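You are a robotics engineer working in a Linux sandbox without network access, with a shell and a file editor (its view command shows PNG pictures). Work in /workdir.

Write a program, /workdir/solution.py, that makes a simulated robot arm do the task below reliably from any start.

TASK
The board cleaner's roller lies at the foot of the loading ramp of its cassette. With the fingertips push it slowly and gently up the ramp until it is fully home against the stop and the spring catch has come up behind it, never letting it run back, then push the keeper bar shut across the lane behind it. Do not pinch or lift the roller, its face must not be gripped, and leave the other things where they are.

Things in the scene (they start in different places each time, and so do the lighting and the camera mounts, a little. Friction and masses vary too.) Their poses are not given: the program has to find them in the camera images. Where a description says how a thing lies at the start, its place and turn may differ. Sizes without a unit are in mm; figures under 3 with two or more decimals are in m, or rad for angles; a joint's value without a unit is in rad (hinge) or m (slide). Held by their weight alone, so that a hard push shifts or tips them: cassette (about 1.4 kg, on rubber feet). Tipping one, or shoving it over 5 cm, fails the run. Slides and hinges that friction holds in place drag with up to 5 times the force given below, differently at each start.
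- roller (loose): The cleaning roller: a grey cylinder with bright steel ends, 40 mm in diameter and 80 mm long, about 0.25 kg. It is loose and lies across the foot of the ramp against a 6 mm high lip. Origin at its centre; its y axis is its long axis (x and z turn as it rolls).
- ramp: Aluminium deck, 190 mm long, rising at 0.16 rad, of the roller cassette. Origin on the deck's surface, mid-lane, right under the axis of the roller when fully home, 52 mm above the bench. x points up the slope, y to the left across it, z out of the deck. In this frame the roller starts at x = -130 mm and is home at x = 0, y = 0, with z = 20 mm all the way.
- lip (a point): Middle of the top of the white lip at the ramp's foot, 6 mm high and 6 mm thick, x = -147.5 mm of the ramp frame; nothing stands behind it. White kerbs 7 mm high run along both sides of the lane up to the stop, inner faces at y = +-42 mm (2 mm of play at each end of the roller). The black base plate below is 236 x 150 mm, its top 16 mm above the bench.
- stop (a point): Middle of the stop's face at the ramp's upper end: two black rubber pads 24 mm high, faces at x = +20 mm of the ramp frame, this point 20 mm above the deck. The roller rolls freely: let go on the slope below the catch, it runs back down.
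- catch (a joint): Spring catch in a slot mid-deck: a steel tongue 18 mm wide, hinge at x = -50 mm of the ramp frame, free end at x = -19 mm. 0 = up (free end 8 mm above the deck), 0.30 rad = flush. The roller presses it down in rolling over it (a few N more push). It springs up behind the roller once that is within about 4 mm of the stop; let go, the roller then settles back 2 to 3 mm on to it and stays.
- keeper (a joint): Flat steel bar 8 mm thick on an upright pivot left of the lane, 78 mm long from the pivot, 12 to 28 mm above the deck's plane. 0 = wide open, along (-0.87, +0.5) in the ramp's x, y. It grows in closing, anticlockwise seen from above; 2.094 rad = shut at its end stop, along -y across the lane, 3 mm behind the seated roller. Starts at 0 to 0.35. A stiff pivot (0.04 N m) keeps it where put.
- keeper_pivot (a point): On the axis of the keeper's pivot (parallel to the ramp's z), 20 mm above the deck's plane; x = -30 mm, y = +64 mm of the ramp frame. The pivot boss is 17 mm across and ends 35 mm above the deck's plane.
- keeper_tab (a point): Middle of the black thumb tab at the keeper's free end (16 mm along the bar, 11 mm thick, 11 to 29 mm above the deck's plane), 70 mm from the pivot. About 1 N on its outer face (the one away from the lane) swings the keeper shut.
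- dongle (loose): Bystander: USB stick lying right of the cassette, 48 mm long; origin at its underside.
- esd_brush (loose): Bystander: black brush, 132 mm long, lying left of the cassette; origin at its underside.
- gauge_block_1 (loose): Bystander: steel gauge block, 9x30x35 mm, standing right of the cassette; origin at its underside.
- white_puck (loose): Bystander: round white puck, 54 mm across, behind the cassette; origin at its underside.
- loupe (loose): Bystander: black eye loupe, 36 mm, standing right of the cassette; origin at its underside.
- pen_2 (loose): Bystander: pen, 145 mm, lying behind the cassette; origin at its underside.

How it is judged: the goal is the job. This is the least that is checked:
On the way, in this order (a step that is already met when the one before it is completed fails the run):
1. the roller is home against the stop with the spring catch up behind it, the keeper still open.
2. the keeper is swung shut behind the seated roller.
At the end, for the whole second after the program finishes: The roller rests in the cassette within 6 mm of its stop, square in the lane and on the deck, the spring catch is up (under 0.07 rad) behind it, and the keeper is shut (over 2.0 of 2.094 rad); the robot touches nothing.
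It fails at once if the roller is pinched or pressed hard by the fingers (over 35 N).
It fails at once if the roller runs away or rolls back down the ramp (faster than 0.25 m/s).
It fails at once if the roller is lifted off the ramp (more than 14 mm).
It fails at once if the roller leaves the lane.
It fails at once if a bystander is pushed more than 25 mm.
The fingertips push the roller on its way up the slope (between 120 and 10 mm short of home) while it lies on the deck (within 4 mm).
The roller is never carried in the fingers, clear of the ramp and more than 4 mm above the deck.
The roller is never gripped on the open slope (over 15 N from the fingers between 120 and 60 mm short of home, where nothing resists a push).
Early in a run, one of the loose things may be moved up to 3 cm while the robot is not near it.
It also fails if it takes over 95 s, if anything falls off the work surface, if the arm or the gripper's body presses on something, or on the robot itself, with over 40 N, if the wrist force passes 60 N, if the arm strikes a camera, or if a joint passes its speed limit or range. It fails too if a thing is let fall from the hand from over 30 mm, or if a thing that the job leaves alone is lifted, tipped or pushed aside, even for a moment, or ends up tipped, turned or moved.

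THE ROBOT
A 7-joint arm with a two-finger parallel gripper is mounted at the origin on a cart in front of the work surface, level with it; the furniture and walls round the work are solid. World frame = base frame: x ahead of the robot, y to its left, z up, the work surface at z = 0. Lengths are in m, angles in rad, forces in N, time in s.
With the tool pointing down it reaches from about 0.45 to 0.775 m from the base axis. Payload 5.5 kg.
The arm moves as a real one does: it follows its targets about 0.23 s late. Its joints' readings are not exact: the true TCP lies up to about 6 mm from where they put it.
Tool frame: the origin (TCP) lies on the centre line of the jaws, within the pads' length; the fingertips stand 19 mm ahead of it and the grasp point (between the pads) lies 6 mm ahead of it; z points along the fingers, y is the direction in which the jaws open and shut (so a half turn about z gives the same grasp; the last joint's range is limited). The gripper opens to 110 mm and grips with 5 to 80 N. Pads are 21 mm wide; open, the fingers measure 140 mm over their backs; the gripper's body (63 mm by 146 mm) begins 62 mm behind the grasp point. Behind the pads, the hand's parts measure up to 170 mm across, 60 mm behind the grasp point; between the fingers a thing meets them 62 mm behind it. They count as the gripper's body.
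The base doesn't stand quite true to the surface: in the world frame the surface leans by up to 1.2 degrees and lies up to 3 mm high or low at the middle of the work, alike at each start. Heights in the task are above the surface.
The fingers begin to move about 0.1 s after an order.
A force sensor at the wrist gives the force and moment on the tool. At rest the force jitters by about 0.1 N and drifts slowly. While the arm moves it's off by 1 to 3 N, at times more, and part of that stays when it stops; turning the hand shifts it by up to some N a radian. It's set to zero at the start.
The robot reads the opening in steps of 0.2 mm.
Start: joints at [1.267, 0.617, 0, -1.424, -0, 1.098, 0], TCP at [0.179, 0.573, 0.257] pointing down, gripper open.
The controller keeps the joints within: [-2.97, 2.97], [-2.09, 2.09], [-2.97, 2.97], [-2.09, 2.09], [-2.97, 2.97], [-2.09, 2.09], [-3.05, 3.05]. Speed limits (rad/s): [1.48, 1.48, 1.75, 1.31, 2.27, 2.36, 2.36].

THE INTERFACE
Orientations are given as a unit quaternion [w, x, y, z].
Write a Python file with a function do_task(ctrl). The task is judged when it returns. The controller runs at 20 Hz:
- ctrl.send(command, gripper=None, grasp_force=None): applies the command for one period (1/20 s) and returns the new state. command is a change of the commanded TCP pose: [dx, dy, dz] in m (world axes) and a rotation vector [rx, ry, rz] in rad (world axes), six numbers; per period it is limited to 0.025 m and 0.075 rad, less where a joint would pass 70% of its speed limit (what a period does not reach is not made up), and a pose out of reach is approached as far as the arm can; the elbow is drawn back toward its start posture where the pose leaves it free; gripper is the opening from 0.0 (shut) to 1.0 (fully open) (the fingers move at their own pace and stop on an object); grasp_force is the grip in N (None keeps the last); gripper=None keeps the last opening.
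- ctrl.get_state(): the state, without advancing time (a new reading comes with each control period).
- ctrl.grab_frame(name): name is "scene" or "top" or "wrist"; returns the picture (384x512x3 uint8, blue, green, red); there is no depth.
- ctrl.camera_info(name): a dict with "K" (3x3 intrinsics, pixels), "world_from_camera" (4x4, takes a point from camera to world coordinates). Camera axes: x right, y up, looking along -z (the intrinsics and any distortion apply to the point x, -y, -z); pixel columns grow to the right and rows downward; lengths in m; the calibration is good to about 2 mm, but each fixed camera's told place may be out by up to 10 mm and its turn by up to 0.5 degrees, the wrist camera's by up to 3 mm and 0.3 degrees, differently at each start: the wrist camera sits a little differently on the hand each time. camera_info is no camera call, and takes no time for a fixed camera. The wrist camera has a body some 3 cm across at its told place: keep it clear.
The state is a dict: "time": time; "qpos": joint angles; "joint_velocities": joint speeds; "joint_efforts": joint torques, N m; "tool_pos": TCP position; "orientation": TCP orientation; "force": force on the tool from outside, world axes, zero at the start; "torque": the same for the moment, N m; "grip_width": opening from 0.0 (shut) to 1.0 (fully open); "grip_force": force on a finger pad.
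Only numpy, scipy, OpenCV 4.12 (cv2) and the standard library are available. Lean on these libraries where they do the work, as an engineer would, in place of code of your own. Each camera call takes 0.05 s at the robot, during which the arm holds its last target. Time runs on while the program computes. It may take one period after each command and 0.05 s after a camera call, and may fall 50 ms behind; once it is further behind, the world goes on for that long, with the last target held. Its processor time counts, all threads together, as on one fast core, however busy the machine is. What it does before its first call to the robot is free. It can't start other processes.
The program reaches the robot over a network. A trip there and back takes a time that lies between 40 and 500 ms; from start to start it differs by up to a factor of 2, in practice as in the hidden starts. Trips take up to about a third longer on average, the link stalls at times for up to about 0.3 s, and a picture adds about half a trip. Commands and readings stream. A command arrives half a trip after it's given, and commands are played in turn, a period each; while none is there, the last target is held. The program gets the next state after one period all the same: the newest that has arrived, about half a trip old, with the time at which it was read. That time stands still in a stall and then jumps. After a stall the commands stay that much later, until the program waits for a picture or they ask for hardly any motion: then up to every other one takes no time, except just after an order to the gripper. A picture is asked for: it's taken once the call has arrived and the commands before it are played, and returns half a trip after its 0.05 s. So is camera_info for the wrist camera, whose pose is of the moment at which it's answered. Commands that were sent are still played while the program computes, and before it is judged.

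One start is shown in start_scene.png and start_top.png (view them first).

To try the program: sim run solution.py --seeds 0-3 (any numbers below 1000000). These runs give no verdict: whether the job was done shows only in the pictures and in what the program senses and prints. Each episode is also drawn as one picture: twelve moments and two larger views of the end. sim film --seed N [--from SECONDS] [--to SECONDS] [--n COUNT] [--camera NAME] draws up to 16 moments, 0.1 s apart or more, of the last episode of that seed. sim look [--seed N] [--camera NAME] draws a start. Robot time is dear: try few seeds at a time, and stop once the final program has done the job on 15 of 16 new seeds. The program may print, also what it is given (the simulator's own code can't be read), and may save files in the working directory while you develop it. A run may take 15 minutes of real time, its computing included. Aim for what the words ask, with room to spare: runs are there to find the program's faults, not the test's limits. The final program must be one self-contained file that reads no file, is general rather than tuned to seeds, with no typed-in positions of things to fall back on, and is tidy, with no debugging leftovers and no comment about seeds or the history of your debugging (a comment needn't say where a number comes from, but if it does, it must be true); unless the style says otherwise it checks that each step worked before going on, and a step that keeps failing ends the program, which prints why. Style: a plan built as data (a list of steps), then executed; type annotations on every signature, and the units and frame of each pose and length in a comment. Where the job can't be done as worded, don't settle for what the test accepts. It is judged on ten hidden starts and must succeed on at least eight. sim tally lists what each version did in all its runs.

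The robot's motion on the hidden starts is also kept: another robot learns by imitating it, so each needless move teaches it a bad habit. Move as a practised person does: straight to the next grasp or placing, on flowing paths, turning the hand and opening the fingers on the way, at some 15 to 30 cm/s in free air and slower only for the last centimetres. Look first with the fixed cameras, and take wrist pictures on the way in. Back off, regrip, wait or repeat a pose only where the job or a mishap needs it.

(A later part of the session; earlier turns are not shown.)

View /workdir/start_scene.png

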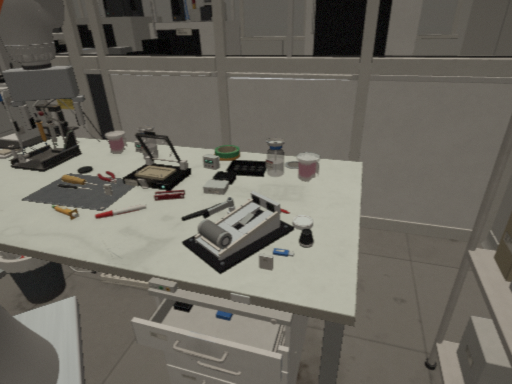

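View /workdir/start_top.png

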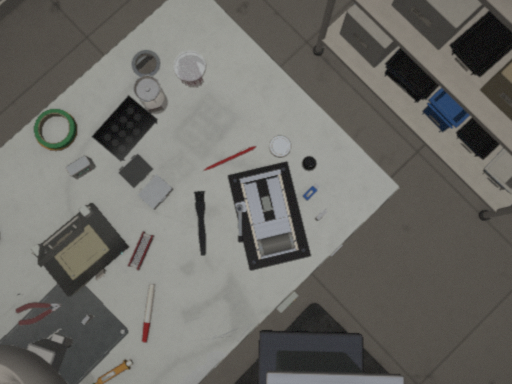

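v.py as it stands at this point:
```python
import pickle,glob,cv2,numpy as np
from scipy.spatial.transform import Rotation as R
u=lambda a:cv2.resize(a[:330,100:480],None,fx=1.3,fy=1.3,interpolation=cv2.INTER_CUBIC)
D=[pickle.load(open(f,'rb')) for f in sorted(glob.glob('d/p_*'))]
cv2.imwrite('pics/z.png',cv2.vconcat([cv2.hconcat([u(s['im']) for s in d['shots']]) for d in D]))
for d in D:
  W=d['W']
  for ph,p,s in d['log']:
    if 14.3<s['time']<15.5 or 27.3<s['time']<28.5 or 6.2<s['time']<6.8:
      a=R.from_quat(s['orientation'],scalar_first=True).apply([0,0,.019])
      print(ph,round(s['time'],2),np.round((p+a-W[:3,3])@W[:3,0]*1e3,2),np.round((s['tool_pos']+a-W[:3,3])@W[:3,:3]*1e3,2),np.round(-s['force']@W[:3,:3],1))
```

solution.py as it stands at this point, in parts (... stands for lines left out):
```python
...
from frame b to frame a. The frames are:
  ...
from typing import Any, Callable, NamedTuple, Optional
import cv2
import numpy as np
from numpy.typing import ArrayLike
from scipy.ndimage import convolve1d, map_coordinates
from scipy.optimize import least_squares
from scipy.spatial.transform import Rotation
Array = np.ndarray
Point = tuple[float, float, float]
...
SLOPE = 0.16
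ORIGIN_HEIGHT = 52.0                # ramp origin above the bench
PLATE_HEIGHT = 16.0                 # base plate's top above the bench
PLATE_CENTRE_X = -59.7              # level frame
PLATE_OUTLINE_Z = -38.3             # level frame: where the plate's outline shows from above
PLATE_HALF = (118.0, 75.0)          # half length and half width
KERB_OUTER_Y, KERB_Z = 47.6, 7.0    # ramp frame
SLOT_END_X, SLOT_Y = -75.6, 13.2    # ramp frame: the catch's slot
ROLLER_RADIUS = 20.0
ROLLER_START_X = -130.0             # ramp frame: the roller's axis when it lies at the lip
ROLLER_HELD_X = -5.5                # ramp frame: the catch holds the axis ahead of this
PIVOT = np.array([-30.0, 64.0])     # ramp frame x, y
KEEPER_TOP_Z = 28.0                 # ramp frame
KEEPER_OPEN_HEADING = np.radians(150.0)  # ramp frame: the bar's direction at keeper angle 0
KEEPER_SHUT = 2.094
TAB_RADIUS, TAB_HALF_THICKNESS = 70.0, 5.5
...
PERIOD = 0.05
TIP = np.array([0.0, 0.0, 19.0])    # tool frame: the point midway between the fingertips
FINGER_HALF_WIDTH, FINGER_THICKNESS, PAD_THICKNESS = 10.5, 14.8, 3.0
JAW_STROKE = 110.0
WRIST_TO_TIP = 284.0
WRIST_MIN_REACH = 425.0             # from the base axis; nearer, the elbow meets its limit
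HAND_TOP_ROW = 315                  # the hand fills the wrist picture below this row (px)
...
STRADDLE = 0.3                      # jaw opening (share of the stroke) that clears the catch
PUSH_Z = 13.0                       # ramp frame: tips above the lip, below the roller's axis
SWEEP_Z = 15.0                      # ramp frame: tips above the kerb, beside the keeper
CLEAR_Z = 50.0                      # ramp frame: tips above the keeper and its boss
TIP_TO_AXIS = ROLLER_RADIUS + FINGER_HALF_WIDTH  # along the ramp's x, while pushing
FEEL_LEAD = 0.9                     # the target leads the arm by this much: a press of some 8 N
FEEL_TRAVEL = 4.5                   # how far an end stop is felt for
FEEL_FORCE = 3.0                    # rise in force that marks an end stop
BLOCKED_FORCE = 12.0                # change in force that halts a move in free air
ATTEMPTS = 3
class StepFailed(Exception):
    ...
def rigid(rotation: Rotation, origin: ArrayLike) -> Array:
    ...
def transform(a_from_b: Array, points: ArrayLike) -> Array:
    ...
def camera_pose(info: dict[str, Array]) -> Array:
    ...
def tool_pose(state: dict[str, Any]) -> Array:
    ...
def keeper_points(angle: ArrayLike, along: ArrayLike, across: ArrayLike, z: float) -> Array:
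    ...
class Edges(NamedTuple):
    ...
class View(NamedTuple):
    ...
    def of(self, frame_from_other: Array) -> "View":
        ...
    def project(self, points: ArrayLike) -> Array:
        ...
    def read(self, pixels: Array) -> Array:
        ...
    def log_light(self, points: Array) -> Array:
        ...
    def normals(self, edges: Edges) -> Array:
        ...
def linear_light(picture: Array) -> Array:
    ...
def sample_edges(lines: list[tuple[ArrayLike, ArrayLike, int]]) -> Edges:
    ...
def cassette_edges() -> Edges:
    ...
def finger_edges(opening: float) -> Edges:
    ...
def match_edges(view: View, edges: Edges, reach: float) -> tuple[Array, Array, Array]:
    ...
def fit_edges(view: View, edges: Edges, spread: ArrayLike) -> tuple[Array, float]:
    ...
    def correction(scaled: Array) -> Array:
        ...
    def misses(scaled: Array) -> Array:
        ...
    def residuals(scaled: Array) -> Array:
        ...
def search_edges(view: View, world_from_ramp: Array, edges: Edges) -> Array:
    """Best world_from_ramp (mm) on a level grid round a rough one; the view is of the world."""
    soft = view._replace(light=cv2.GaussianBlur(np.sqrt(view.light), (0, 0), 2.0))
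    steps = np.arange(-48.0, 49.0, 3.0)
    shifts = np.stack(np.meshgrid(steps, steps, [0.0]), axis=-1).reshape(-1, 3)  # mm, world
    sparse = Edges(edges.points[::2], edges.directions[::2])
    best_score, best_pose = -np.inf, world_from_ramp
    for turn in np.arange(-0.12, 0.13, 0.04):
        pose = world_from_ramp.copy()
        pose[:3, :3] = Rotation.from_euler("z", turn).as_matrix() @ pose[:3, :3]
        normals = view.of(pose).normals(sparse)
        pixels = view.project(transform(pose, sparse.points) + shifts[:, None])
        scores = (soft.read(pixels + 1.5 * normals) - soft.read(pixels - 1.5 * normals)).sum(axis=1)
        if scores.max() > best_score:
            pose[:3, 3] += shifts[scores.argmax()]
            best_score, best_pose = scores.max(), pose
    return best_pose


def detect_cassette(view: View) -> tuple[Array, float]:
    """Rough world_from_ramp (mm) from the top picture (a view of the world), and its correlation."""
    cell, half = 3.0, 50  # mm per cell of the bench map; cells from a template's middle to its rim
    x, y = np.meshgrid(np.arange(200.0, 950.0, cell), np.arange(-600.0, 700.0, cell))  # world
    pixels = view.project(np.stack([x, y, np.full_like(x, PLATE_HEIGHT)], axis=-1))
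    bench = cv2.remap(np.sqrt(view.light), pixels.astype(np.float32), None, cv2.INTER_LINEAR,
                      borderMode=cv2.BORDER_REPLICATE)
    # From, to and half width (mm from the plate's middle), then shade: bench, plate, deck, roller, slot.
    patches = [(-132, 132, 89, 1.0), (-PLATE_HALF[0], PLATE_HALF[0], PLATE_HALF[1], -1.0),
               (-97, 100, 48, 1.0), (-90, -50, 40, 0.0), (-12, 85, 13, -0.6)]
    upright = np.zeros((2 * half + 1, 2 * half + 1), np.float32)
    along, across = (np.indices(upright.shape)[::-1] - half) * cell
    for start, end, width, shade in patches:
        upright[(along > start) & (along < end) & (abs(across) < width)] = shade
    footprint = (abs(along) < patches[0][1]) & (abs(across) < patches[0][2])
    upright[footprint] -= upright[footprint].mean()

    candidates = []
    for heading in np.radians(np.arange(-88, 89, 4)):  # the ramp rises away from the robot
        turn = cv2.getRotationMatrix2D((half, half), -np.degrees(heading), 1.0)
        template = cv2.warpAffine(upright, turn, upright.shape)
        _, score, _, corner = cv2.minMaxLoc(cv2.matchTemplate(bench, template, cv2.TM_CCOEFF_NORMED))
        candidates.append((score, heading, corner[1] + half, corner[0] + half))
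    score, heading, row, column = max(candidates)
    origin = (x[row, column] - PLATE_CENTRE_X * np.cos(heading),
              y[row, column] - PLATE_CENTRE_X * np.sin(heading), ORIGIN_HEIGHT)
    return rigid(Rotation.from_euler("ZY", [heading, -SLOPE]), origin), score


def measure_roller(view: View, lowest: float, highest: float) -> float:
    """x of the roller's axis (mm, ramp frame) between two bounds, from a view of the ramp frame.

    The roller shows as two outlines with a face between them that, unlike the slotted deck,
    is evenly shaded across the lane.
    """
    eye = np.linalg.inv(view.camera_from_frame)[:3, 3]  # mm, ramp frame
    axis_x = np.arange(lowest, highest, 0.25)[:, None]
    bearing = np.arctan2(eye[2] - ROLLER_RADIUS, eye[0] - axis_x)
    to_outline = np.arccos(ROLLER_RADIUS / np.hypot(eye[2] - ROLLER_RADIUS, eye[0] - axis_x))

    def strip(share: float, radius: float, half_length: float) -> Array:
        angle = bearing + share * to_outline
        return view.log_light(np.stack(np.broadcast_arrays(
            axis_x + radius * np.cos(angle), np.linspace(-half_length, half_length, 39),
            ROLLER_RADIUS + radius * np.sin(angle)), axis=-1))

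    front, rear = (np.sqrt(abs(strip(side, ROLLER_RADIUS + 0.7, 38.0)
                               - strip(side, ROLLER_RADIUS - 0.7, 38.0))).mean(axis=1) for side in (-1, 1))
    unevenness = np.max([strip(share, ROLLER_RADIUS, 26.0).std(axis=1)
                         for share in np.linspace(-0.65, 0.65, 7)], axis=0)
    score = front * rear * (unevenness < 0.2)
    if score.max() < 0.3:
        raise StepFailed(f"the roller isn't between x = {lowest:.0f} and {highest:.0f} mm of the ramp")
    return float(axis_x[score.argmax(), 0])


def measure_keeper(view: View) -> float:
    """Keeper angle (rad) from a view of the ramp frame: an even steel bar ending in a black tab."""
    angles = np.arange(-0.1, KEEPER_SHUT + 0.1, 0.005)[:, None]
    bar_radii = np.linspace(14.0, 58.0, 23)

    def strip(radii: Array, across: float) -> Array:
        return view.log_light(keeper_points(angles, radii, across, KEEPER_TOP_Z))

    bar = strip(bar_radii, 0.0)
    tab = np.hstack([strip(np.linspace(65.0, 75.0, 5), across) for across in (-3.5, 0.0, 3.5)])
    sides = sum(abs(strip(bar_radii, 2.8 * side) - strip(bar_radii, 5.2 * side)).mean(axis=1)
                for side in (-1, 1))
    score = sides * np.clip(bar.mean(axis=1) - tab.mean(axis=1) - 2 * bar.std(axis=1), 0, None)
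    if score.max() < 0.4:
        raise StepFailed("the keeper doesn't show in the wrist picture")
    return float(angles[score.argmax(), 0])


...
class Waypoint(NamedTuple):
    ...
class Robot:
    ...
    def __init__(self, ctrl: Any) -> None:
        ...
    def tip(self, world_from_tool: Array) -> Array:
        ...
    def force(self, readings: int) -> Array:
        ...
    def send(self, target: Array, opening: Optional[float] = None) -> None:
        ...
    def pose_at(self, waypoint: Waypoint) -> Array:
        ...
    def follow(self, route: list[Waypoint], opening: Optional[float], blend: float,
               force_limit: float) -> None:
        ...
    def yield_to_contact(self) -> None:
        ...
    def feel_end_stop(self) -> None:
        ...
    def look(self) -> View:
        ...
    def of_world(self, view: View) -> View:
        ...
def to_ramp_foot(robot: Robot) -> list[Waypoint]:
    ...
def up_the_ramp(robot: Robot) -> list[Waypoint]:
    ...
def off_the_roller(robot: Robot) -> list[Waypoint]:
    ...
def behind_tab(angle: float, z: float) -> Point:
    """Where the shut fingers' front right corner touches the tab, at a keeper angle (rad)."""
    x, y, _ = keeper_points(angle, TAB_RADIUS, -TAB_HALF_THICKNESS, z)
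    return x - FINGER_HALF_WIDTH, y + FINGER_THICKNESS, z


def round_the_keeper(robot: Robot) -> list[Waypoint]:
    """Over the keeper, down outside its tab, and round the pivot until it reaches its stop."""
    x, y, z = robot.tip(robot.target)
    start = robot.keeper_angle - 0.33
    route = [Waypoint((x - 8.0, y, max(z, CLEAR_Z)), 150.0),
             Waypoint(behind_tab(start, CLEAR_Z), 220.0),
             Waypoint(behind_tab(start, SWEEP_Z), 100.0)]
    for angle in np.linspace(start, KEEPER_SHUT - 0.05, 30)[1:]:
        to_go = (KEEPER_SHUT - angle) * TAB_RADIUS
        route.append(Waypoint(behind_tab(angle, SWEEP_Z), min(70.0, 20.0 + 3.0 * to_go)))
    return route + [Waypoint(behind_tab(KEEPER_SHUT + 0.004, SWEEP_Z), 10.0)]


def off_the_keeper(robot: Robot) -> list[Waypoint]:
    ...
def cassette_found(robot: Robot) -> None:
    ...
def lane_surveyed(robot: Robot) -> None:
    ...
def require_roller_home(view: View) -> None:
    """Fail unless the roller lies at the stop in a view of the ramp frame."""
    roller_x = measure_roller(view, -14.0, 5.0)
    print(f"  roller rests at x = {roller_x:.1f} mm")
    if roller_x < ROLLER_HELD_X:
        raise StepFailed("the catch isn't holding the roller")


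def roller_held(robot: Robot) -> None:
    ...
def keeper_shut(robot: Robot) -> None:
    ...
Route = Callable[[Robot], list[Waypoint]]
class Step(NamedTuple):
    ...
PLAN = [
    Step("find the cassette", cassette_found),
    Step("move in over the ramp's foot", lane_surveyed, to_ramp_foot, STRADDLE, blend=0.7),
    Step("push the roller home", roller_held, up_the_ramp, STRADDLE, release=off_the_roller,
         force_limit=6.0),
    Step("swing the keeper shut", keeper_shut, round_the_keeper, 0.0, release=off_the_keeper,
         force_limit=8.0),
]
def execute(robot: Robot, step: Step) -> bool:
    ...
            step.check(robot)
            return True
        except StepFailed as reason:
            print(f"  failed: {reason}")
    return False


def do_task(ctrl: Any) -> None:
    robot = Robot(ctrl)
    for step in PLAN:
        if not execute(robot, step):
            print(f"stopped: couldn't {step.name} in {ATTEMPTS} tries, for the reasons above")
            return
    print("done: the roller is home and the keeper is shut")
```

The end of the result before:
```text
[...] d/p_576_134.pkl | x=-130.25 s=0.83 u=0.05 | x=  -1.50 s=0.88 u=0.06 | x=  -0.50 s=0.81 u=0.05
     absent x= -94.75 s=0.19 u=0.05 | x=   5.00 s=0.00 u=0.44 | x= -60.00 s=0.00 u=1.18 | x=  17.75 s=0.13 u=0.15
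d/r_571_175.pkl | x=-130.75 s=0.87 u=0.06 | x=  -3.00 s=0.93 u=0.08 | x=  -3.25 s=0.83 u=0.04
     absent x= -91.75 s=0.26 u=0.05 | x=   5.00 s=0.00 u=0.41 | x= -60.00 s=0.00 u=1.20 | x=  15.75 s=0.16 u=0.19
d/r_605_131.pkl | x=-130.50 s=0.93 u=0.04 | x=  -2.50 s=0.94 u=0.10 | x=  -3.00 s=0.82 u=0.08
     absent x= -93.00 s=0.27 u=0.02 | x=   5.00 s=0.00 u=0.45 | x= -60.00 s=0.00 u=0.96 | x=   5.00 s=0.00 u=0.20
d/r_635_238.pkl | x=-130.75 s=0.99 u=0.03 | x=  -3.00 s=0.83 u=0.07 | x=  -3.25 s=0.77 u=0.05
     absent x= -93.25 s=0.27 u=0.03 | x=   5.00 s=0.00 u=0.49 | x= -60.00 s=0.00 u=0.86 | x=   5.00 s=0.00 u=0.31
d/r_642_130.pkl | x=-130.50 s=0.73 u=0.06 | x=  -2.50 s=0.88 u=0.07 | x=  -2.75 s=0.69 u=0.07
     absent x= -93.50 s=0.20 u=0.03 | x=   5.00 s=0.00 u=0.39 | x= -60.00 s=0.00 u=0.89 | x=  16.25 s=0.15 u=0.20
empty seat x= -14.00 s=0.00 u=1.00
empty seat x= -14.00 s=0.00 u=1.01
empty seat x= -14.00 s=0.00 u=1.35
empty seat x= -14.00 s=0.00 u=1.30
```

```bash
cd /workdir; sed -i 's/(unevenness < 0.2)/(unevenness < 0.3)/' solution.py
sed -e "s/if _first('k')==1:/if _first('k')==2:/; s/if _n\['k'\]==1 else/if _n['k']==2 else/" fault.txt > f2.txt
cat >> f2.txt <<'E'
_fol=Robot.follow; _force=Robot.force
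def _fo(self,n):
    f=_force(self,n); t=self.tip(tool_pose(self.states[-1]))
    return f+20 if _n.get('k')==1 and t[2]<17 and 60<t[1]<80 and t[0]<-90 else f
Robot.force=_fo
E
cat solution.py f2.txt > devf.py; sim run devf.py --seeds 6
```

```text
seed 6: ran (32.2 s, 0.2 s of it while the program computed)
  peaks (forces smoothed over 0.04 s; joint_speed as a share of its limit): {'wrist_N': 8.34, 'joint_speed': 0.4}
  printed:
    find the cassette (try 1)
      cassette at [606. 162.] mm (match 0.63)
    move in over the ramp's foot (try 1)
      failed: the cassette is too far from where it was expected for a good view
    move in over the ramp's foot (try 2)
      ramp at [600.6 168.   52.6] mm (100% of its outline), roller at x = -130.5 mm, keeper at 0.24 rad
    push the roller home (try 1)
      failed: the roller isn't between x = -14 and 5 mm of the ramp
    push the roller home (try 2)
      end stop felt with the fingertips at x = -29.5 mm
      roller rests at x = -2.5 mm
    swing the keeper shut (try 1)
      failed: the hand met 36 N on its way
    swing the keeper shut (try 2)
      keeper at 1.61 rad
      failed: the keeper isn't shut
    swing the keeper shut (try 3)
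      end stop felt with the fingertips at x = -45.1 mm
      keeper at 2.09 rad
      roller rests at x = -2.8 mm
    done: the roller is home and the keeper is shut
seed 6 drawn, picture: /workdir/pics/film_16_6.png
1 run
```

```bash
cd /workdir; python3 - <<'E'
s=open('solution.py').read()
def rep(a,b):
    global s
    assert s.count(a)==1,a
    s=s.replace(a,b)
rep("    steps = np.arange(-48.0, 49.0, 3.0)\n","    steps = np.arange(-48.0, 49.0, 3.0)  # mm\n")
rep("np.arange(-600.0, 700.0, cell))  # world","np.arange(-600.0, 700.0, cell))  # mm, world")
rep("    bar_radii = np.linspace(14.0, 58.0, 23)\n","    bar_radii = np.linspace(14.0, 58.0, 23)  # mm from the pivot\n")
rep('''    """Where the shut fingers' front right corner touches the tab, at a keeper angle (rad)."""''','''    """Fingertip point (mm, ramp frame) with the shut fingers' front right corner on the tab.

    `angle` is the keeper's (rad) and `z` the height above the deck's plane (mm).
    """''')
rep("    start = robot.keeper_angle - 0.33\n","    start = robot.keeper_angle - 0.33  # rad: far enough round for the fingers to clear the tab\n")
rep("        to_go = (KEEPER_SHUT - angle) * TAB_RADIUS\n","        to_go = (KEEPER_SHUT - angle) * TAB_RADIUS  # mm along the arc\n")
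rep('''    """Fail unless the roller lies at the stop in a view of the ramp frame."""
    roller_x = measure_roller(view, -14.0, 5.0)''','''    """Fail unless the roller lies at the stop in a view of the ramp frame."""
    roller_x = measure_roller(view, -14.0, 5.0)  # mm, ramp frame''')
rep("def do_task(ctrl: Any) -> None:\n",'def do_task(ctrl: Any) -> None:\n    """Execute the plan, stopping at a step that keeps failing."""\n')
open('solution.py','w').write(s)
import ast
for n in ast.walk(ast.parse(s)):
    if isinstance(n,ast.FunctionDef): assert n.returns and all(a.annotation or a.arg=='self' for a in n.args.args),n.name
print(max(map(len,s.splitlines())),len(s.splitlines()))
E
sed -n '/^class Waypoint/,$p' solution.py; sim run solution.py --seeds 100-105
```

```text
108 588
class Waypoint(NamedTuple):
    tip: Point             # mm, ramp frame: the point midway between the fingertips
    speed: float           # mm/s on the way there
    lean: float = SLOPE    # rad off the vertical, tips leading; SLOPE is square to the deck


class Robot:
    """The arm and its wrist camera, and what is known of the cassette."""

    def __init__(self, ctrl: Any) -> None:
        self.ctrl = ctrl
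        info = ctrl.camera_info("wrist")
        self.states = [ctrl.get_state()]
        self.target = tool_pose(self.states[-1])  # commanded world_from_tool (mm)
        self.intrinsics = np.asarray(info["K"])   # px
        self.camera_from_tool = np.linalg.inv(camera_pose(info)) @ self.target  # mm
        self.world_from_ramp = np.full((4, 4), np.nan)  # mm; set from the pictures
        self.keeper_angle = np.nan                      # rad; set from the pictures

    def tip(self, world_from_tool: Array) -> Array:
        """The fingertips' midpoint (mm, ramp frame) at a tool pose (mm)."""
        return transform(np.linalg.inv(self.world_from_ramp) @ world_from_tool, TIP)

    def force(self, readings: int) -> Array:
        """Median of the last readings of the force on the tool (N, ramp axes)."""
        forces = [state["force"] for state in self.states[-readings:]]
        return np.median(forces, axis=0) @ self.world_from_ramp[:3, :3]

    def send(self, target: Array, opening: Optional[float] = None) -> None:
        """Command world_from_tool (mm) and the jaw opening (0..1) for one period."""
        shift = (target[:3, 3] - self.target[:3, 3]) / 1000.0
        turn = Rotation.from_matrix(target[:3, :3] @ self.target[:3, :3].T).as_rotvec()
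        self.states.append(self.ctrl.send(np.concatenate([shift, turn]), gripper=opening))
        self.target = target

    def pose_at(self, waypoint: Waypoint) -> Array:
        """world_from_tool (mm) at a waypoint, leaning no further than the elbow allows."""
        tip = transform(self.world_from_ramp, waypoint.tip)
        room = (np.hypot(tip[0], tip[1]) - WRIST_MIN_REACH) / WRIST_TO_TIP
        lean = min(waypoint.lean, np.arcsin(np.clip(room, -0.2, 1.0)))
        rotation = (Rotation.from_matrix(self.world_from_ramp[:3, :3])
                    * Rotation.from_euler("y", np.pi + SLOPE - lean))
        return rigid(rotation, tip - rotation.apply(TIP))

    def follow(self, route: list[Waypoint], opening: Optional[float], blend: float,
               force_limit: float) -> None:
        """Flow through the waypoints, easing corners and changes of speed over `blend` s.

        The move is halted if the force on the tool changes by more than `force_limit` N.
        """
        poses = np.array([self.target] + [self.pose_at(waypoint) for waypoint in route])
        start = Rotation.from_matrix(self.target[:3, :3])
        turns = (Rotation.from_matrix(poses[:, :3, :3]) * start.inv()).as_rotvec()
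        legs = np.linalg.norm(np.diff(poses[:, :3, 3], axis=0), axis=1)
        times = np.cumsum([0.0, *(legs / [waypoint.speed for waypoint in route] + 1e-6)])
        margin = round(blend / PERIOD / 2)
        ticks = np.arange(1 - margin, times[-1] / PERIOD + margin + 1) * PERIOD
        path = np.column_stack([np.interp(ticks, times, column)
                                for column in np.hstack([poses[:, :3, 3], turns]).T])
        window = np.hanning(2 * margin + 3)[1:-1]
        rest = self.force(3)
        for row in convolve1d(path, window / window.sum(), axis=0, mode="nearest"):
            self.send(rigid(Rotation.from_rotvec(row[3:]) * start, row[:3]), opening)
            load = np.linalg.norm(self.force(3) - rest)
            if load > force_limit:
                self.yield_to_contact()
                raise StepFailed(f"the hand met {load:.0f} N on its way")

    def yield_to_contact(self) -> None:
        """Take the target back to where the arm was last read, and let the force die down."""
        start, stopped = self.target, tool_pose(self.states[-1])
        for position in np.linspace(start[:3, 3], stopped[:3, 3], 12)[1:]:
            self.send(rigid(Rotation.from_matrix(start[:3, :3]), position))
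        for _ in range(20):
            self.send(self.target)

    def feel_end_stop(self) -> None:
        """Creep up the slope until the force rises.

        The target never leads the last reading by more than FEEL_LEAD, which bounds the
        press however late the readings come.
        """
        free_force = self.force(7)[0]
        last_x = self.tip(self.target)[0] + FEEL_TRAVEL
        for _ in range(round(8.0 / PERIOD)):
            reached_x, target_x = self.tip(tool_pose(self.states[-1]))[0], self.tip(self.target)[0]
            if free_force - self.force(2)[0] > FEEL_FORCE and target_x - reached_x < 3.0:
                print(f"  end stop felt with the fingertips at x = {reached_x:.1f} mm")
                return
            if reached_x > last_x:
                break
            target = self.target.copy()
            target[:3, 3] += self.world_from_ramp[:3, 0] * np.clip(reached_x + FEEL_LEAD - target_x, 0, 0.1)
            self.send(target)
        print("  no end stop felt; the picture has to tell")

    def look(self) -> View:
        """A wrist picture, as a view of the tool frame, once the arm has caught up."""
        for _ in range(5):
            self.send(self.target)
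        light = linear_light(self.ctrl.grab_frame("wrist"))
        self.states.append(self.ctrl.get_state())
        return View(light, self.intrinsics, self.camera_from_tool)

    def of_world(self, view: View) -> View:
        """The last wrist picture, given as a view of the tool frame, as a view of the world."""
        return view.of(np.linalg.inv(tool_pose(self.states[-1])))


# ------------------------------------------------------- routes (mm, mm/s, ramp frame)

def to_ramp_foot(robot: Robot) -> list[Waypoint]:
    """Straight to a point over the ramp's foot, from which the wrist camera sees the lane."""
    return [Waypoint((-160.0, 0.0, 85.0), 280.0, lean=0.0)]


def up_the_ramp(robot: Robot) -> list[Waypoint]:
    """Down behind the roller, then up the lane until the roller reaches the stop."""
    behind_x = ROLLER_START_X - TIP_TO_AXIS - 8.0  # mm, ramp frame
    descent = [Waypoint((behind_x, 0.0, 40.0), 150.0), Waypoint((behind_x, 0.0, PUSH_Z), 70.0)]
    push = [Waypoint((axis_x - TIP_TO_AXIS, 0.0, PUSH_Z), speed) for axis_x, speed in
            [(-126.0, 20.0), (-100.0, 35.0), (-70.0, 35.0), (-20.0, 35.0), (-3.0, 20.0), (0.0, 8.0)]]
    x, _, z = robot.tip(robot.target)
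    if z > PUSH_Z + 3.0:
        return descent + push
    return [waypoint for waypoint in push[:-1] if waypoint.tip[0] > x] + push[-1:]


def off_the_roller(robot: Robot) -> list[Waypoint]:
    """Let the roller settle on the catch and leave it, staying near enough to stop it if it doesn't."""
    return [Waypoint((-3.0 - TIP_TO_AXIS, 0.0, PUSH_Z), 15.0),
            Waypoint((-10.0 - TIP_TO_AXIS, 0.0, PUSH_Z), 35.0)]


def behind_tab(angle: float, z: float) -> Point:
    """Fingertip point (mm, ramp frame) with the shut fingers' front right corner on the tab.

    `angle` is the keeper's (rad) and `z` the height above the deck's plane (mm).
    """
    x, y, _ = keeper_points(angle, TAB_RADIUS, -TAB_HALF_THICKNESS, z)
    return x - FINGER_HALF_WIDTH, y + FINGER_THICKNESS, z


def round_the_keeper(robot: Robot) -> list[Waypoint]:
    """Over the keeper, down outside its tab, and round the pivot until it reaches its stop."""
    x, y, z = robot.tip(robot.target)
    start = robot.keeper_angle - 0.33  # rad: far enough round for the fingers to clear the tab
    route = [Waypoint((x - 8.0, y, max(z, CLEAR_Z)), 150.0),
             Waypoint(behind_tab(start, CLEAR_Z), 220.0),
             Waypoint(behind_tab(start, SWEEP_Z), 100.0)]
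    for angle in np.linspace(start, KEEPER_SHUT - 0.05, 30)[1:]:
        to_go = (KEEPER_SHUT - angle) * TAB_RADIUS  # mm along the arc
        route.append(Waypoint(behind_tab(angle, SWEEP_Z), min(70.0, 20.0 + 3.0 * to_go)))
    return route + [Waypoint(behind_tab(KEEPER_SHUT + 0.004, SWEEP_Z), 10.0)]


def off_the_keeper(robot: Robot) -> list[Waypoint]:
    """Back from the tab and up, clear of the cassette."""
    x, y, z = behind_tab(KEEPER_SHUT, SWEEP_Z)
    return [Waypoint((x - 6.0, y, z), 50.0), Waypoint((x - 25.0, y, 70.0), 170.0)]


# ------------------------------------------------------------------------------ checks

def cassette_found(robot: Robot) -> None:
    """Find the cassette with the top camera."""
    light, info = linear_light(robot.ctrl.grab_frame("top")), robot.ctrl.camera_info("top")
    robot.world_from_ramp, score = detect_cassette(
        View(light, np.asarray(info["K"]), np.linalg.inv(camera_pose(info))))
    if score < 0.45:
        raise StepFailed(f"nothing like the cassette shows in the top picture (match {score:.2f})")
    print(f"  cassette at {robot.world_from_ramp[:2, 3].round()} mm (match {score:.2f})")


def lane_surveyed(robot: Robot) -> None:
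    """Measure the ramp against the fingers in one wrist picture; see that roller and keeper are ready."""
    view = robot.look()
    mount, share = fit_edges(view, finger_edges(robot.states[-1]["grip_width"]), [2.0] * 3 + [0.001] * 3)
    if share > 0.5 and np.abs(mount[:3, 3]).max() < 5.0:
        view = view.of(mount)
        robot.camera_from_tool = view.camera_from_frame
    view, edges = robot.of_world(view), cassette_edges()
    expected = robot.world_from_ramp[:3, 3]  # mm, world
    robot.world_from_ramp = search_edges(view, robot.world_from_ramp, edges)
    if np.linalg.norm(robot.world_from_ramp[:3, 3] - expected) > 32.0:
        raise StepFailed("the cassette is too far from where it was expected for a good view")
    correction, share = fit_edges(view.of(robot.world_from_ramp), edges, [10.0] * 3 + [0.015, 0.015, 0.05])
    if share < 0.75:
        raise StepFailed(f"only {share:.0%} of the cassette's outline shows in the wrist picture")
    robot.world_from_ramp = robot.world_from_ramp @ correction
    view = view.of(robot.world_from_ramp)
    roller_x = measure_roller(view, ROLLER_START_X - 10.0, ROLLER_START_X + 30.0)
    robot.keeper_angle = measure_keeper(view)
    print(f"  ramp at {robot.world_from_ramp[:3, 3].round(1)} mm ({share:.0%} of its outline), "
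          f"roller at x = {roller_x:.1f} mm, keeper at {robot.keeper_angle:.2f} rad")
    if abs(roller_x - ROLLER_START_X) > 4.0:
        raise StepFailed("the roller isn't lying at the lip")
    if robot.keeper_angle > 0.5:
        raise StepFailed("the keeper isn't open")


def require_roller_home(view: View) -> None:
    """Fail unless the roller lies at the stop in a view of the ramp frame."""
    roller_x = measure_roller(view, -14.0, 5.0)  # mm, ramp frame
    print(f"  roller rests at x = {roller_x:.1f} mm")
    if roller_x < ROLLER_HELD_X:
        raise StepFailed("the catch isn't holding the roller")


def roller_held(robot: Robot) -> None:
    """The roller stays at the stop with the fingers off it, so the catch is up behind it."""
    require_roller_home(robot.of_world(robot.look()).of(robot.world_from_ramp))


def keeper_shut(robot: Robot) -> None:
    """The keeper lies across the lane behind the seated roller."""
    view = robot.of_world(robot.look()).of(robot.world_from_ramp)
    robot.keeper_angle = measure_keeper(view)
    print(f"  keeper at {robot.keeper_angle:.2f} rad")
    if robot.keeper_angle < KEEPER_SHUT - 0.06:
        raise StepFailed("the keeper isn't shut")
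    require_roller_home(view)


# -------------------------------------------------------------------------------- plan

Route = Callable[[Robot], list[Waypoint]]


class Step(NamedTuple):
    name: str
    check: Callable[[Robot], None]   # looks at the outcome; raises StepFailed
    route: Optional[Route] = None
    opening: Optional[float] = None  # jaw opening (0..1), taken up on the way
    blend: float = 0.4               # s over which the route's corners are eased
    release: Optional[Route] = None  # if given: feel for the end stop, then leave this way
    force_limit: float = BLOCKED_FORCE  # N along the route


PLAN = [
    Step("find the cassette", cassette_found),
    Step("move in over the ramp's foot", lane_surveyed, to_ramp_foot, STRADDLE, blend=0.7),
    Step("push the roller home", roller_held, up_the_ramp, STRADDLE, release=off_the_roller,
         force_limit=6.0),
    Step("swing the keeper shut", keeper_shut, round_the_keeper, 0.0, release=off_the_keeper,
         force_limit=8.0),
]


def execute(robot: Robot, step: Step) -> bool:
    """Carry out a step and check it, trying again after a mishap; tell whether it worked."""
    for attempt in range(1, ATTEMPTS + 1):
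        print(f"{step.name} (try {attempt})")
        try:
            if step.route:
                robot.follow(step.route(robot), step.opening, step.blend, step.force_limit)
            if step.release:
                robot.feel_end_stop()
                robot.follow(step.release(robot), step.opening, step.blend, BLOCKED_FORCE)
            step.check(robot)
            return True
        except StepFailed as reason:
            print(f"  failed: {reason}")
    return False


def do_task(ctrl: Any) -> None:
    """Execute the plan, stopping at a step that keeps failing."""
    robot = Robot(ctrl)
    for step in PLAN:
        if not execute(robot, step):
            print(f"stopped: couldn't {step.name} in {ATTEMPTS} tries, for the reasons above")
            return
    print("done: the roller is home and the keeper is shut")
seed 100: ran (21.99 s, 0.14 s of it while the program computed)
  peaks (forces smoothed over 0.04 s; joint_speed as a share of its limit): {'wrist_N': 8.35, 'joint_speed': 0.39}
  printed:
    find the cassette (try 1)
      cassette at [654. 123.] mm (match 0.58)
    move in over the ramp's foot (try 1)
      ramp at [652.  140.5  52.5] mm (98% of its outline), roller at x = -130.2 mm, keeper at 0.25 rad
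    push the roller home (try 1)
      end stop felt with the fingertips at x = -30.2 mm
      roller rests at x = -3.0 mm
    swing the keeper shut (try 1)
      end stop felt with the fingertips at x = -45.7 mm
      keeper at 2.08 rad
      roller rests at x = -3.2 mm
    done: the roller is home and the keeper is shut
seed 101: ran (21.9 s, 0.13 s of it while the program computed)
  peaks (forces smoothed over 0.04 s; joint_speed as a share of its limit): {'wrist_N': 8.42, 'joint_speed': 0.36}
  printed:
    find the cassette (try 1)
      cassette at [643. 193.] mm (match 0.61)
    move in over the ramp's foot (try 1)
      ramp at [635.  199.7  53.6] mm (100% of its outline), roller at x = -130.8 mm, keeper at 0.35 rad
    push the roller home (try 1)
      end stop felt with the fingertips at x = -29.9 mm
      roller rests at x = -3.5 mm
    swing the keeper shut (try 1)
      end stop felt with the fingertips at x = -45.5 mm
      keeper at 2.10 rad
      roller rests at x = -3.2 mm
    done: the roller is home and the keeper is shut
seed 102: ran (22.27 s, 0.14 s of it while the program computed)
  peaks (forces smoothed over 0.04 s; joint_speed as a share of its limit): {'wrist_N': 8.86, 'joint_speed': 0.38}
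  printed:
    find the cassette (try 1)
      cassette at [640. 164.] mm (match 0.62)
    move in over the ramp's foot (try 1)
      ramp at [623.4 161.4  52.5] mm (100% of its outline), roller at x = -131.0 mm, keeper at 0.36 rad
    push the roller home (try 1)
      end stop felt with the fingertips at x = -30.3 mm
      roller rests at x = -3.5 mm
    swing the keeper shut (try 1)
      end stop felt with the fingertips at x = -45.9 mm
      keeper at 2.08 rad
      roller rests at x = -3.2 mm
    done: the roller is home and the keeper is shut
seed 103: ran (22.52 s, 0.14 s of it while the program computed)
  peaks (forces smoothed over 0.04 s; joint_speed as a share of its limit): {'wrist_N': 8.02, 'joint_speed': 0.4}
  printed:
    find the cassette (try 1)
      cassette at [618. 164.] mm (match 0.62)
    move in over the ramp's foot (try 1)
      ramp at [611.  148.5  53. ] mm (100% of its outline), roller at x = -130.5 mm, keeper at 0.25 rad
    push the roller home (try 1)
      end stop felt with the fingertips at x = -30.1 mm
      roller rests at x = -3.0 mm
    swing the keeper shut (try 1)
      end stop felt with the fingertips at x = -45.6 mm
      keeper at 2.09 rad
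      roller rests at x = -3.0 mm
    done: the roller is home and the keeper is shut
seed 104: ran (22.35 s, 0.12 s of it while the program computed)
  peaks (forces smoothed over 0.04 s; joint_speed as a share of its limit): {'wrist_N': 8.28, 'joint_speed': 0.4}
  printed:
    find the cassette (try 1)
      cassette at [611. 172.] mm (match 0.67)
    move in over the ramp's foot (try 1)
      ramp at [615.5 171.4  52.8] mm (98% of its outline), roller at x = -130.2 mm, keeper at 0.23 rad
    push the roller home (try 1)
      end stop felt with the fingertips at x = -29.8 mm
      roller rests at x = -2.5 mm
    swing the keeper shut (try 1)
      end stop felt with the fingertips at x = -45.4 mm
      keeper at 2.09 rad
      roller rests at x = -3.0 mm
    done: the roller is home and the keeper is shut
seed 105: ran (21.1 s, 0.12 s of it while the program computed)
  peaks (forces smoothed over 0.04 s; joint_speed as a share of its limit): {'wrist_N': 8.57, 'joint_speed': 0.34}
  printed:
    find the cassette (try 1)
      cassette at [634. 280.] mm (match 0.59)
    move in over the ramp's foot (try 1)
      ramp at [619.1 268.3  54. ] mm (100% of its outline), roller at x = -131.0 mm, keeper at 0.22 rad
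    push the roller home (try 1)
      end stop felt with the fingertips at x = -30.3 mm
      roller rests at x = -3.5 mm
    swing the keeper shut (try 1)
      end stop felt with the fingertips at x = -45.9 mm
      keeper at 2.08 rad
      roller rests at x = -3.2 mm
    done: the roller is home and the keeper is shut
seed 100 drawn, picture: /workdir/pics/film_22_100.png
seed 101 drawn, picture: /workdir/pics/film_22_101.png
seed 102 drawn, picture: /workdir/pics/film_22_102.png
seed 103 drawn, picture: /workdir/pics/film_22_103.png
seed 104 drawn, picture: /workdir/pics/film_22_104.png
seed 105 drawn, picture: /workdir/pics/film_22_105.png
6 run
```

```bash
cd /workdir; sim run solution.py --seeds 106-115 | grep -v -e '(try 1)' -e drawn | sed 's/(forces.*limit)//'; python3 - <<'E'
import cv2,glob
fs=[sorted(glob.glob(f'pics/film_*_{s}.png'))[-1] for s in range(100,116)]
T=[cv2.putText(cv2.imread(f)[675:1060,50:560].copy(),f[-7:-4],(5,375),0,.8,(0,0,255),2) for f in fs]
cv2.imwrite('pics/z.png',cv2.vconcat([cv2.hconcat(T[i:i+4]) for i in range(0,16,4)]))
E
sim tally
```

View /workdir/pics/z.png

```text
seed 106: ran (22.08 s, 0.15 s of it while the program computed)
  peaks : {'wrist_N': 8.62, 'joint_speed': 0.39}
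  printed:
      cassette at [654. 141.] mm (match 0.62)
      ramp at [647.7 153.7  53.7] mm (97% of its outline), roller at x = -130.5 mm, keeper at 0.12 rad
      end stop felt with the fingertips at x = -30.1 mm
      roller rests at x = -2.8 mm
      end stop felt with the fingertips at x = -45.8 mm
      keeper at 2.08 rad
      roller rests at x = -3.2 mm
    done: the roller is home and the keeper is shut
seed 107: ran (21.89 s, 0.16 s of it while the program computed)
  peaks : {'wrist_N': 8.79, 'joint_speed': 0.35}
  printed:
      cassette at [656. 203.] mm (match 0.61)
      ramp at [657.  214.9  54.2] mm (97% of its outline), roller at x = -130.5 mm, keeper at 0.06 rad
      end stop felt with the fingertips at x = -30.3 mm
      roller rests at x = -3.0 mm
      end stop felt with the fingertips at x = -45.9 mm
      keeper at 2.07 rad
      roller rests at x = -3.5 mm
    done: the roller is home and the keeper is shut
seed 108: ran (21.47 s, 0.15 s of it while the program computed)
  peaks : {'wrist_N': 8.63, 'joint_speed': 0.4}
  printed:
      cassette at [612. 117.] mm (match 0.65)
      ramp at [605.9 126.8  52.3] mm (100% of its outline), roller at x = -130.5 mm, keeper at 0.16 rad
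      end stop felt with the fingertips at x = -30.2 mm
      roller rests at x = -3.0 mm
      end stop felt with the fingertips at x = -45.8 mm
      keeper at 2.08 rad
      roller rests at x = -3.5 mm
    done: the roller is home and the keeper is shut
seed 109: ran (22.09 s, 0.15 s of it while the program computed)
  peaks : {'wrist_N': 8.22, 'joint_speed': 0.42}
  printed:
      cassette at [520. 221.] mm (match 0.64)
      ramp at [517.4 237.9  53.3] mm (93% of its outline), roller at x = -130.8 mm, keeper at 0.22 rad
      end stop felt with the fingertips at x = -30.3 mm
      roller rests at x = -3.5 mm
      end stop felt with the fingertips at x = -45.9 mm
      keeper at 2.07 rad
      roller rests at x = -3.8 mm
    done: the roller is home and the keeper is shut
seed 110: ran (22.7 s, 0.14 s of it while the program computed)
  peaks : {'wrist_N': 8.95, 'joint_speed': 0.41}
  printed:
      cassette at [613. 169.] mm (match 0.65)
      ramp at [623.9 173.6  53.6] mm (96% of its outline), roller at x = -130.5 mm, keeper at 0.04 rad
      end stop felt with the fingertips at x = -30.5 mm
      roller rests at x = -3.0 mm
      end stop felt with the fingertips at x = -46.1 mm
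      keeper at 2.07 rad
      roller rests at x = -3.8 mm
    done: the roller is home and the keeper is shut
seed 111: ran (21.62 s, 0.15 s of it while the program computed)
  peaks : {'wrist_N': 8.28, 'joint_speed': 0.37}
  printed:
      cassette at [629. 227.] mm (match 0.65)
      ramp at [623.1 242.5  54.7] mm (97% of its outline), roller at x = -130.2 mm, keeper at 0.09 rad
      end stop felt with the fingertips at x = -30.0 mm
      roller rests at x = -2.5 mm
      end stop felt with the fingertips at x = -45.5 mm
      keeper at 2.09 rad
      roller rests at x = -3.2 mm
    done: the roller is home and the keeper is shut
seed 112: ran (21.06 s, 0.14 s of it while the program computed)
  peaks : {'wrist_N': 8.81, 'joint_speed': 0.34}
  printed:
      cassette at [666. 186.] mm (match 0.63)
      ramp at [653.7 177.7  53.3] mm (99% of its outline), roller at x = -130.8 mm, keeper at 0.11 rad
      end stop felt with the fingertips at x = -30.4 mm
      roller rests at x = -3.2 mm
      end stop felt with the fingertips at x = -46.1 mm
      keeper at 2.08 rad
      roller rests at x = -3.5 mm
    done: the roller is home and the keeper is shut
seed 113: ran (21.62 s, 0.13 s of it while the program computed)
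  peaks : {'wrist_N': 8.56, 'joint_speed': 0.36}
  printed:
      cassette at [656. 188.] mm (match 0.62)
      ramp at [642.8 184.3  54.1] mm (100% of its outline), roller at x = -130.8 mm, keeper at 0.02 rad
      end stop felt with the fingertips at x = -30.4 mm
      roller rests at x = -3.0 mm
      end stop felt with the fingertips at x = -45.9 mm
      keeper at 2.08 rad
      roller rests at x = -3.5 mm
    done: the roller is home and the keeper is shut
seed 114: ran (20.86 s, 0.13 s of it while the program computed)
  peaks : {'wrist_N': 7.55, 'joint_speed': 0.43}
  printed:
      cassette at [602. 128.] mm (match 0.59)
      ramp at [605.6 146.2  53.7] mm (95% of its outline), roller at x = -130.2 mm, keeper at 0.32 rad
      end stop felt with the fingertips at x = -30.2 mm
      roller rests at x = -2.8 mm
      end stop felt with the fingertips at x = -45.7 mm
      keeper at 2.10 rad
      roller rests at x = -3.0 mm
    done: the roller is home and the keeper is shut
seed 115: ran (21.52 s, 0.12 s of it while the program computed)
  peaks : {'wrist_N': 7.97, 'joint_speed': 0.4}
  printed:
      cassette at [632. 134.] mm (match 0.66)
      ramp at [632.3 142.5  49.3] mm (97% of its outline), roller at x = -130.5 mm, keeper at 0.08 rad
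      end stop felt with the fingertips at x = -30.2 mm
      roller rests at x = -2.0 mm
      end stop felt with the fingertips at x = -45.7 mm
      keeper at 2.11 rad
      roller rests at x = -2.0 mm
    done: the roller is home and the keeper is shut
10 run
version 1, grab.py: 6 runs, on seeds 0-5; peak wrist force 0 N, highest fall 0 mm, largest shift of a thing to be left alone 0 mm
version 2, ex.py: 2 runs, on seeds 1,3; peak wrist force 1 N, highest fall 0 mm, largest shift of a thing to be left alone 0 mm
version 3, p1.py: 2 runs, on seeds 0-1; peak wrist force 14 N, highest fall 0 mm, largest shift of a thing to be left alone 0 mm
version 4, dev.py: 4 runs, on seeds 2-5; peak wrist force 9 N, highest fall 0 mm, largest shift of a thing to be left alone 0 mm
version 5, devf.py: 1 runs, on seeds 6; peak wrist force 8 N, highest fall 641 mm, largest shift of a thing to be left alone 0 mm
version 6, devf.py: 1 runs, on seeds 6; peak wrist force 8 N, highest fall 0 mm, largest shift of a thing to be left alone 0 mm
version 7, solution.py as it stands: 16 runs, on seeds 100-115; peak wrist force 9 N, highest fall 0 mm, largest shift of a thing to be left alone 0 mm
```

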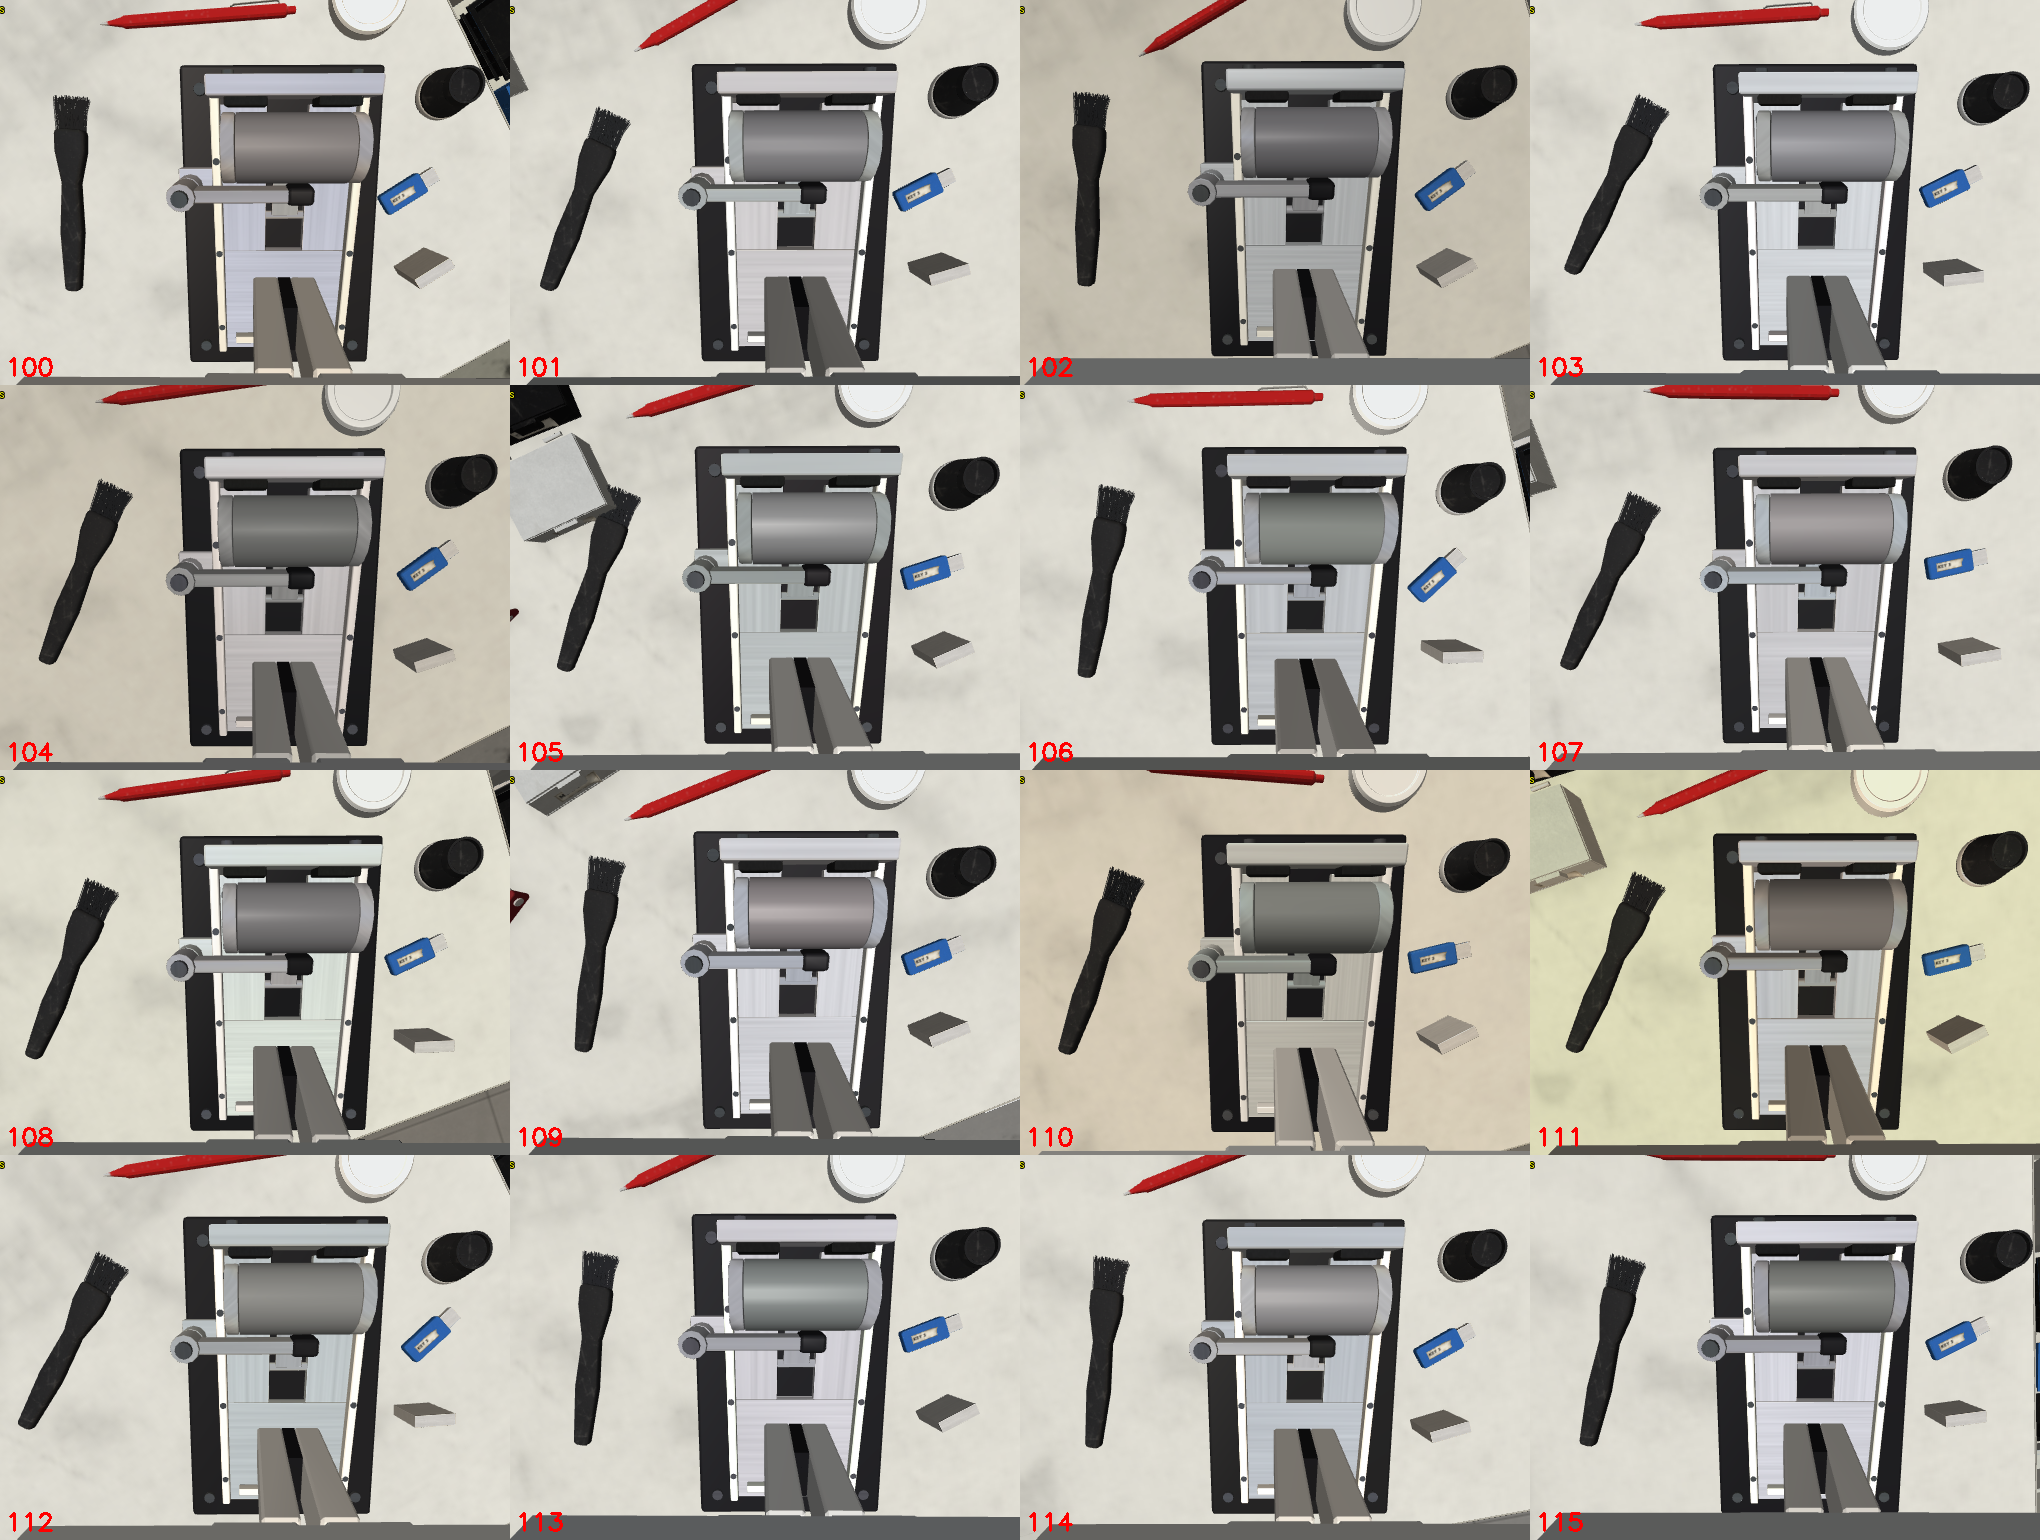

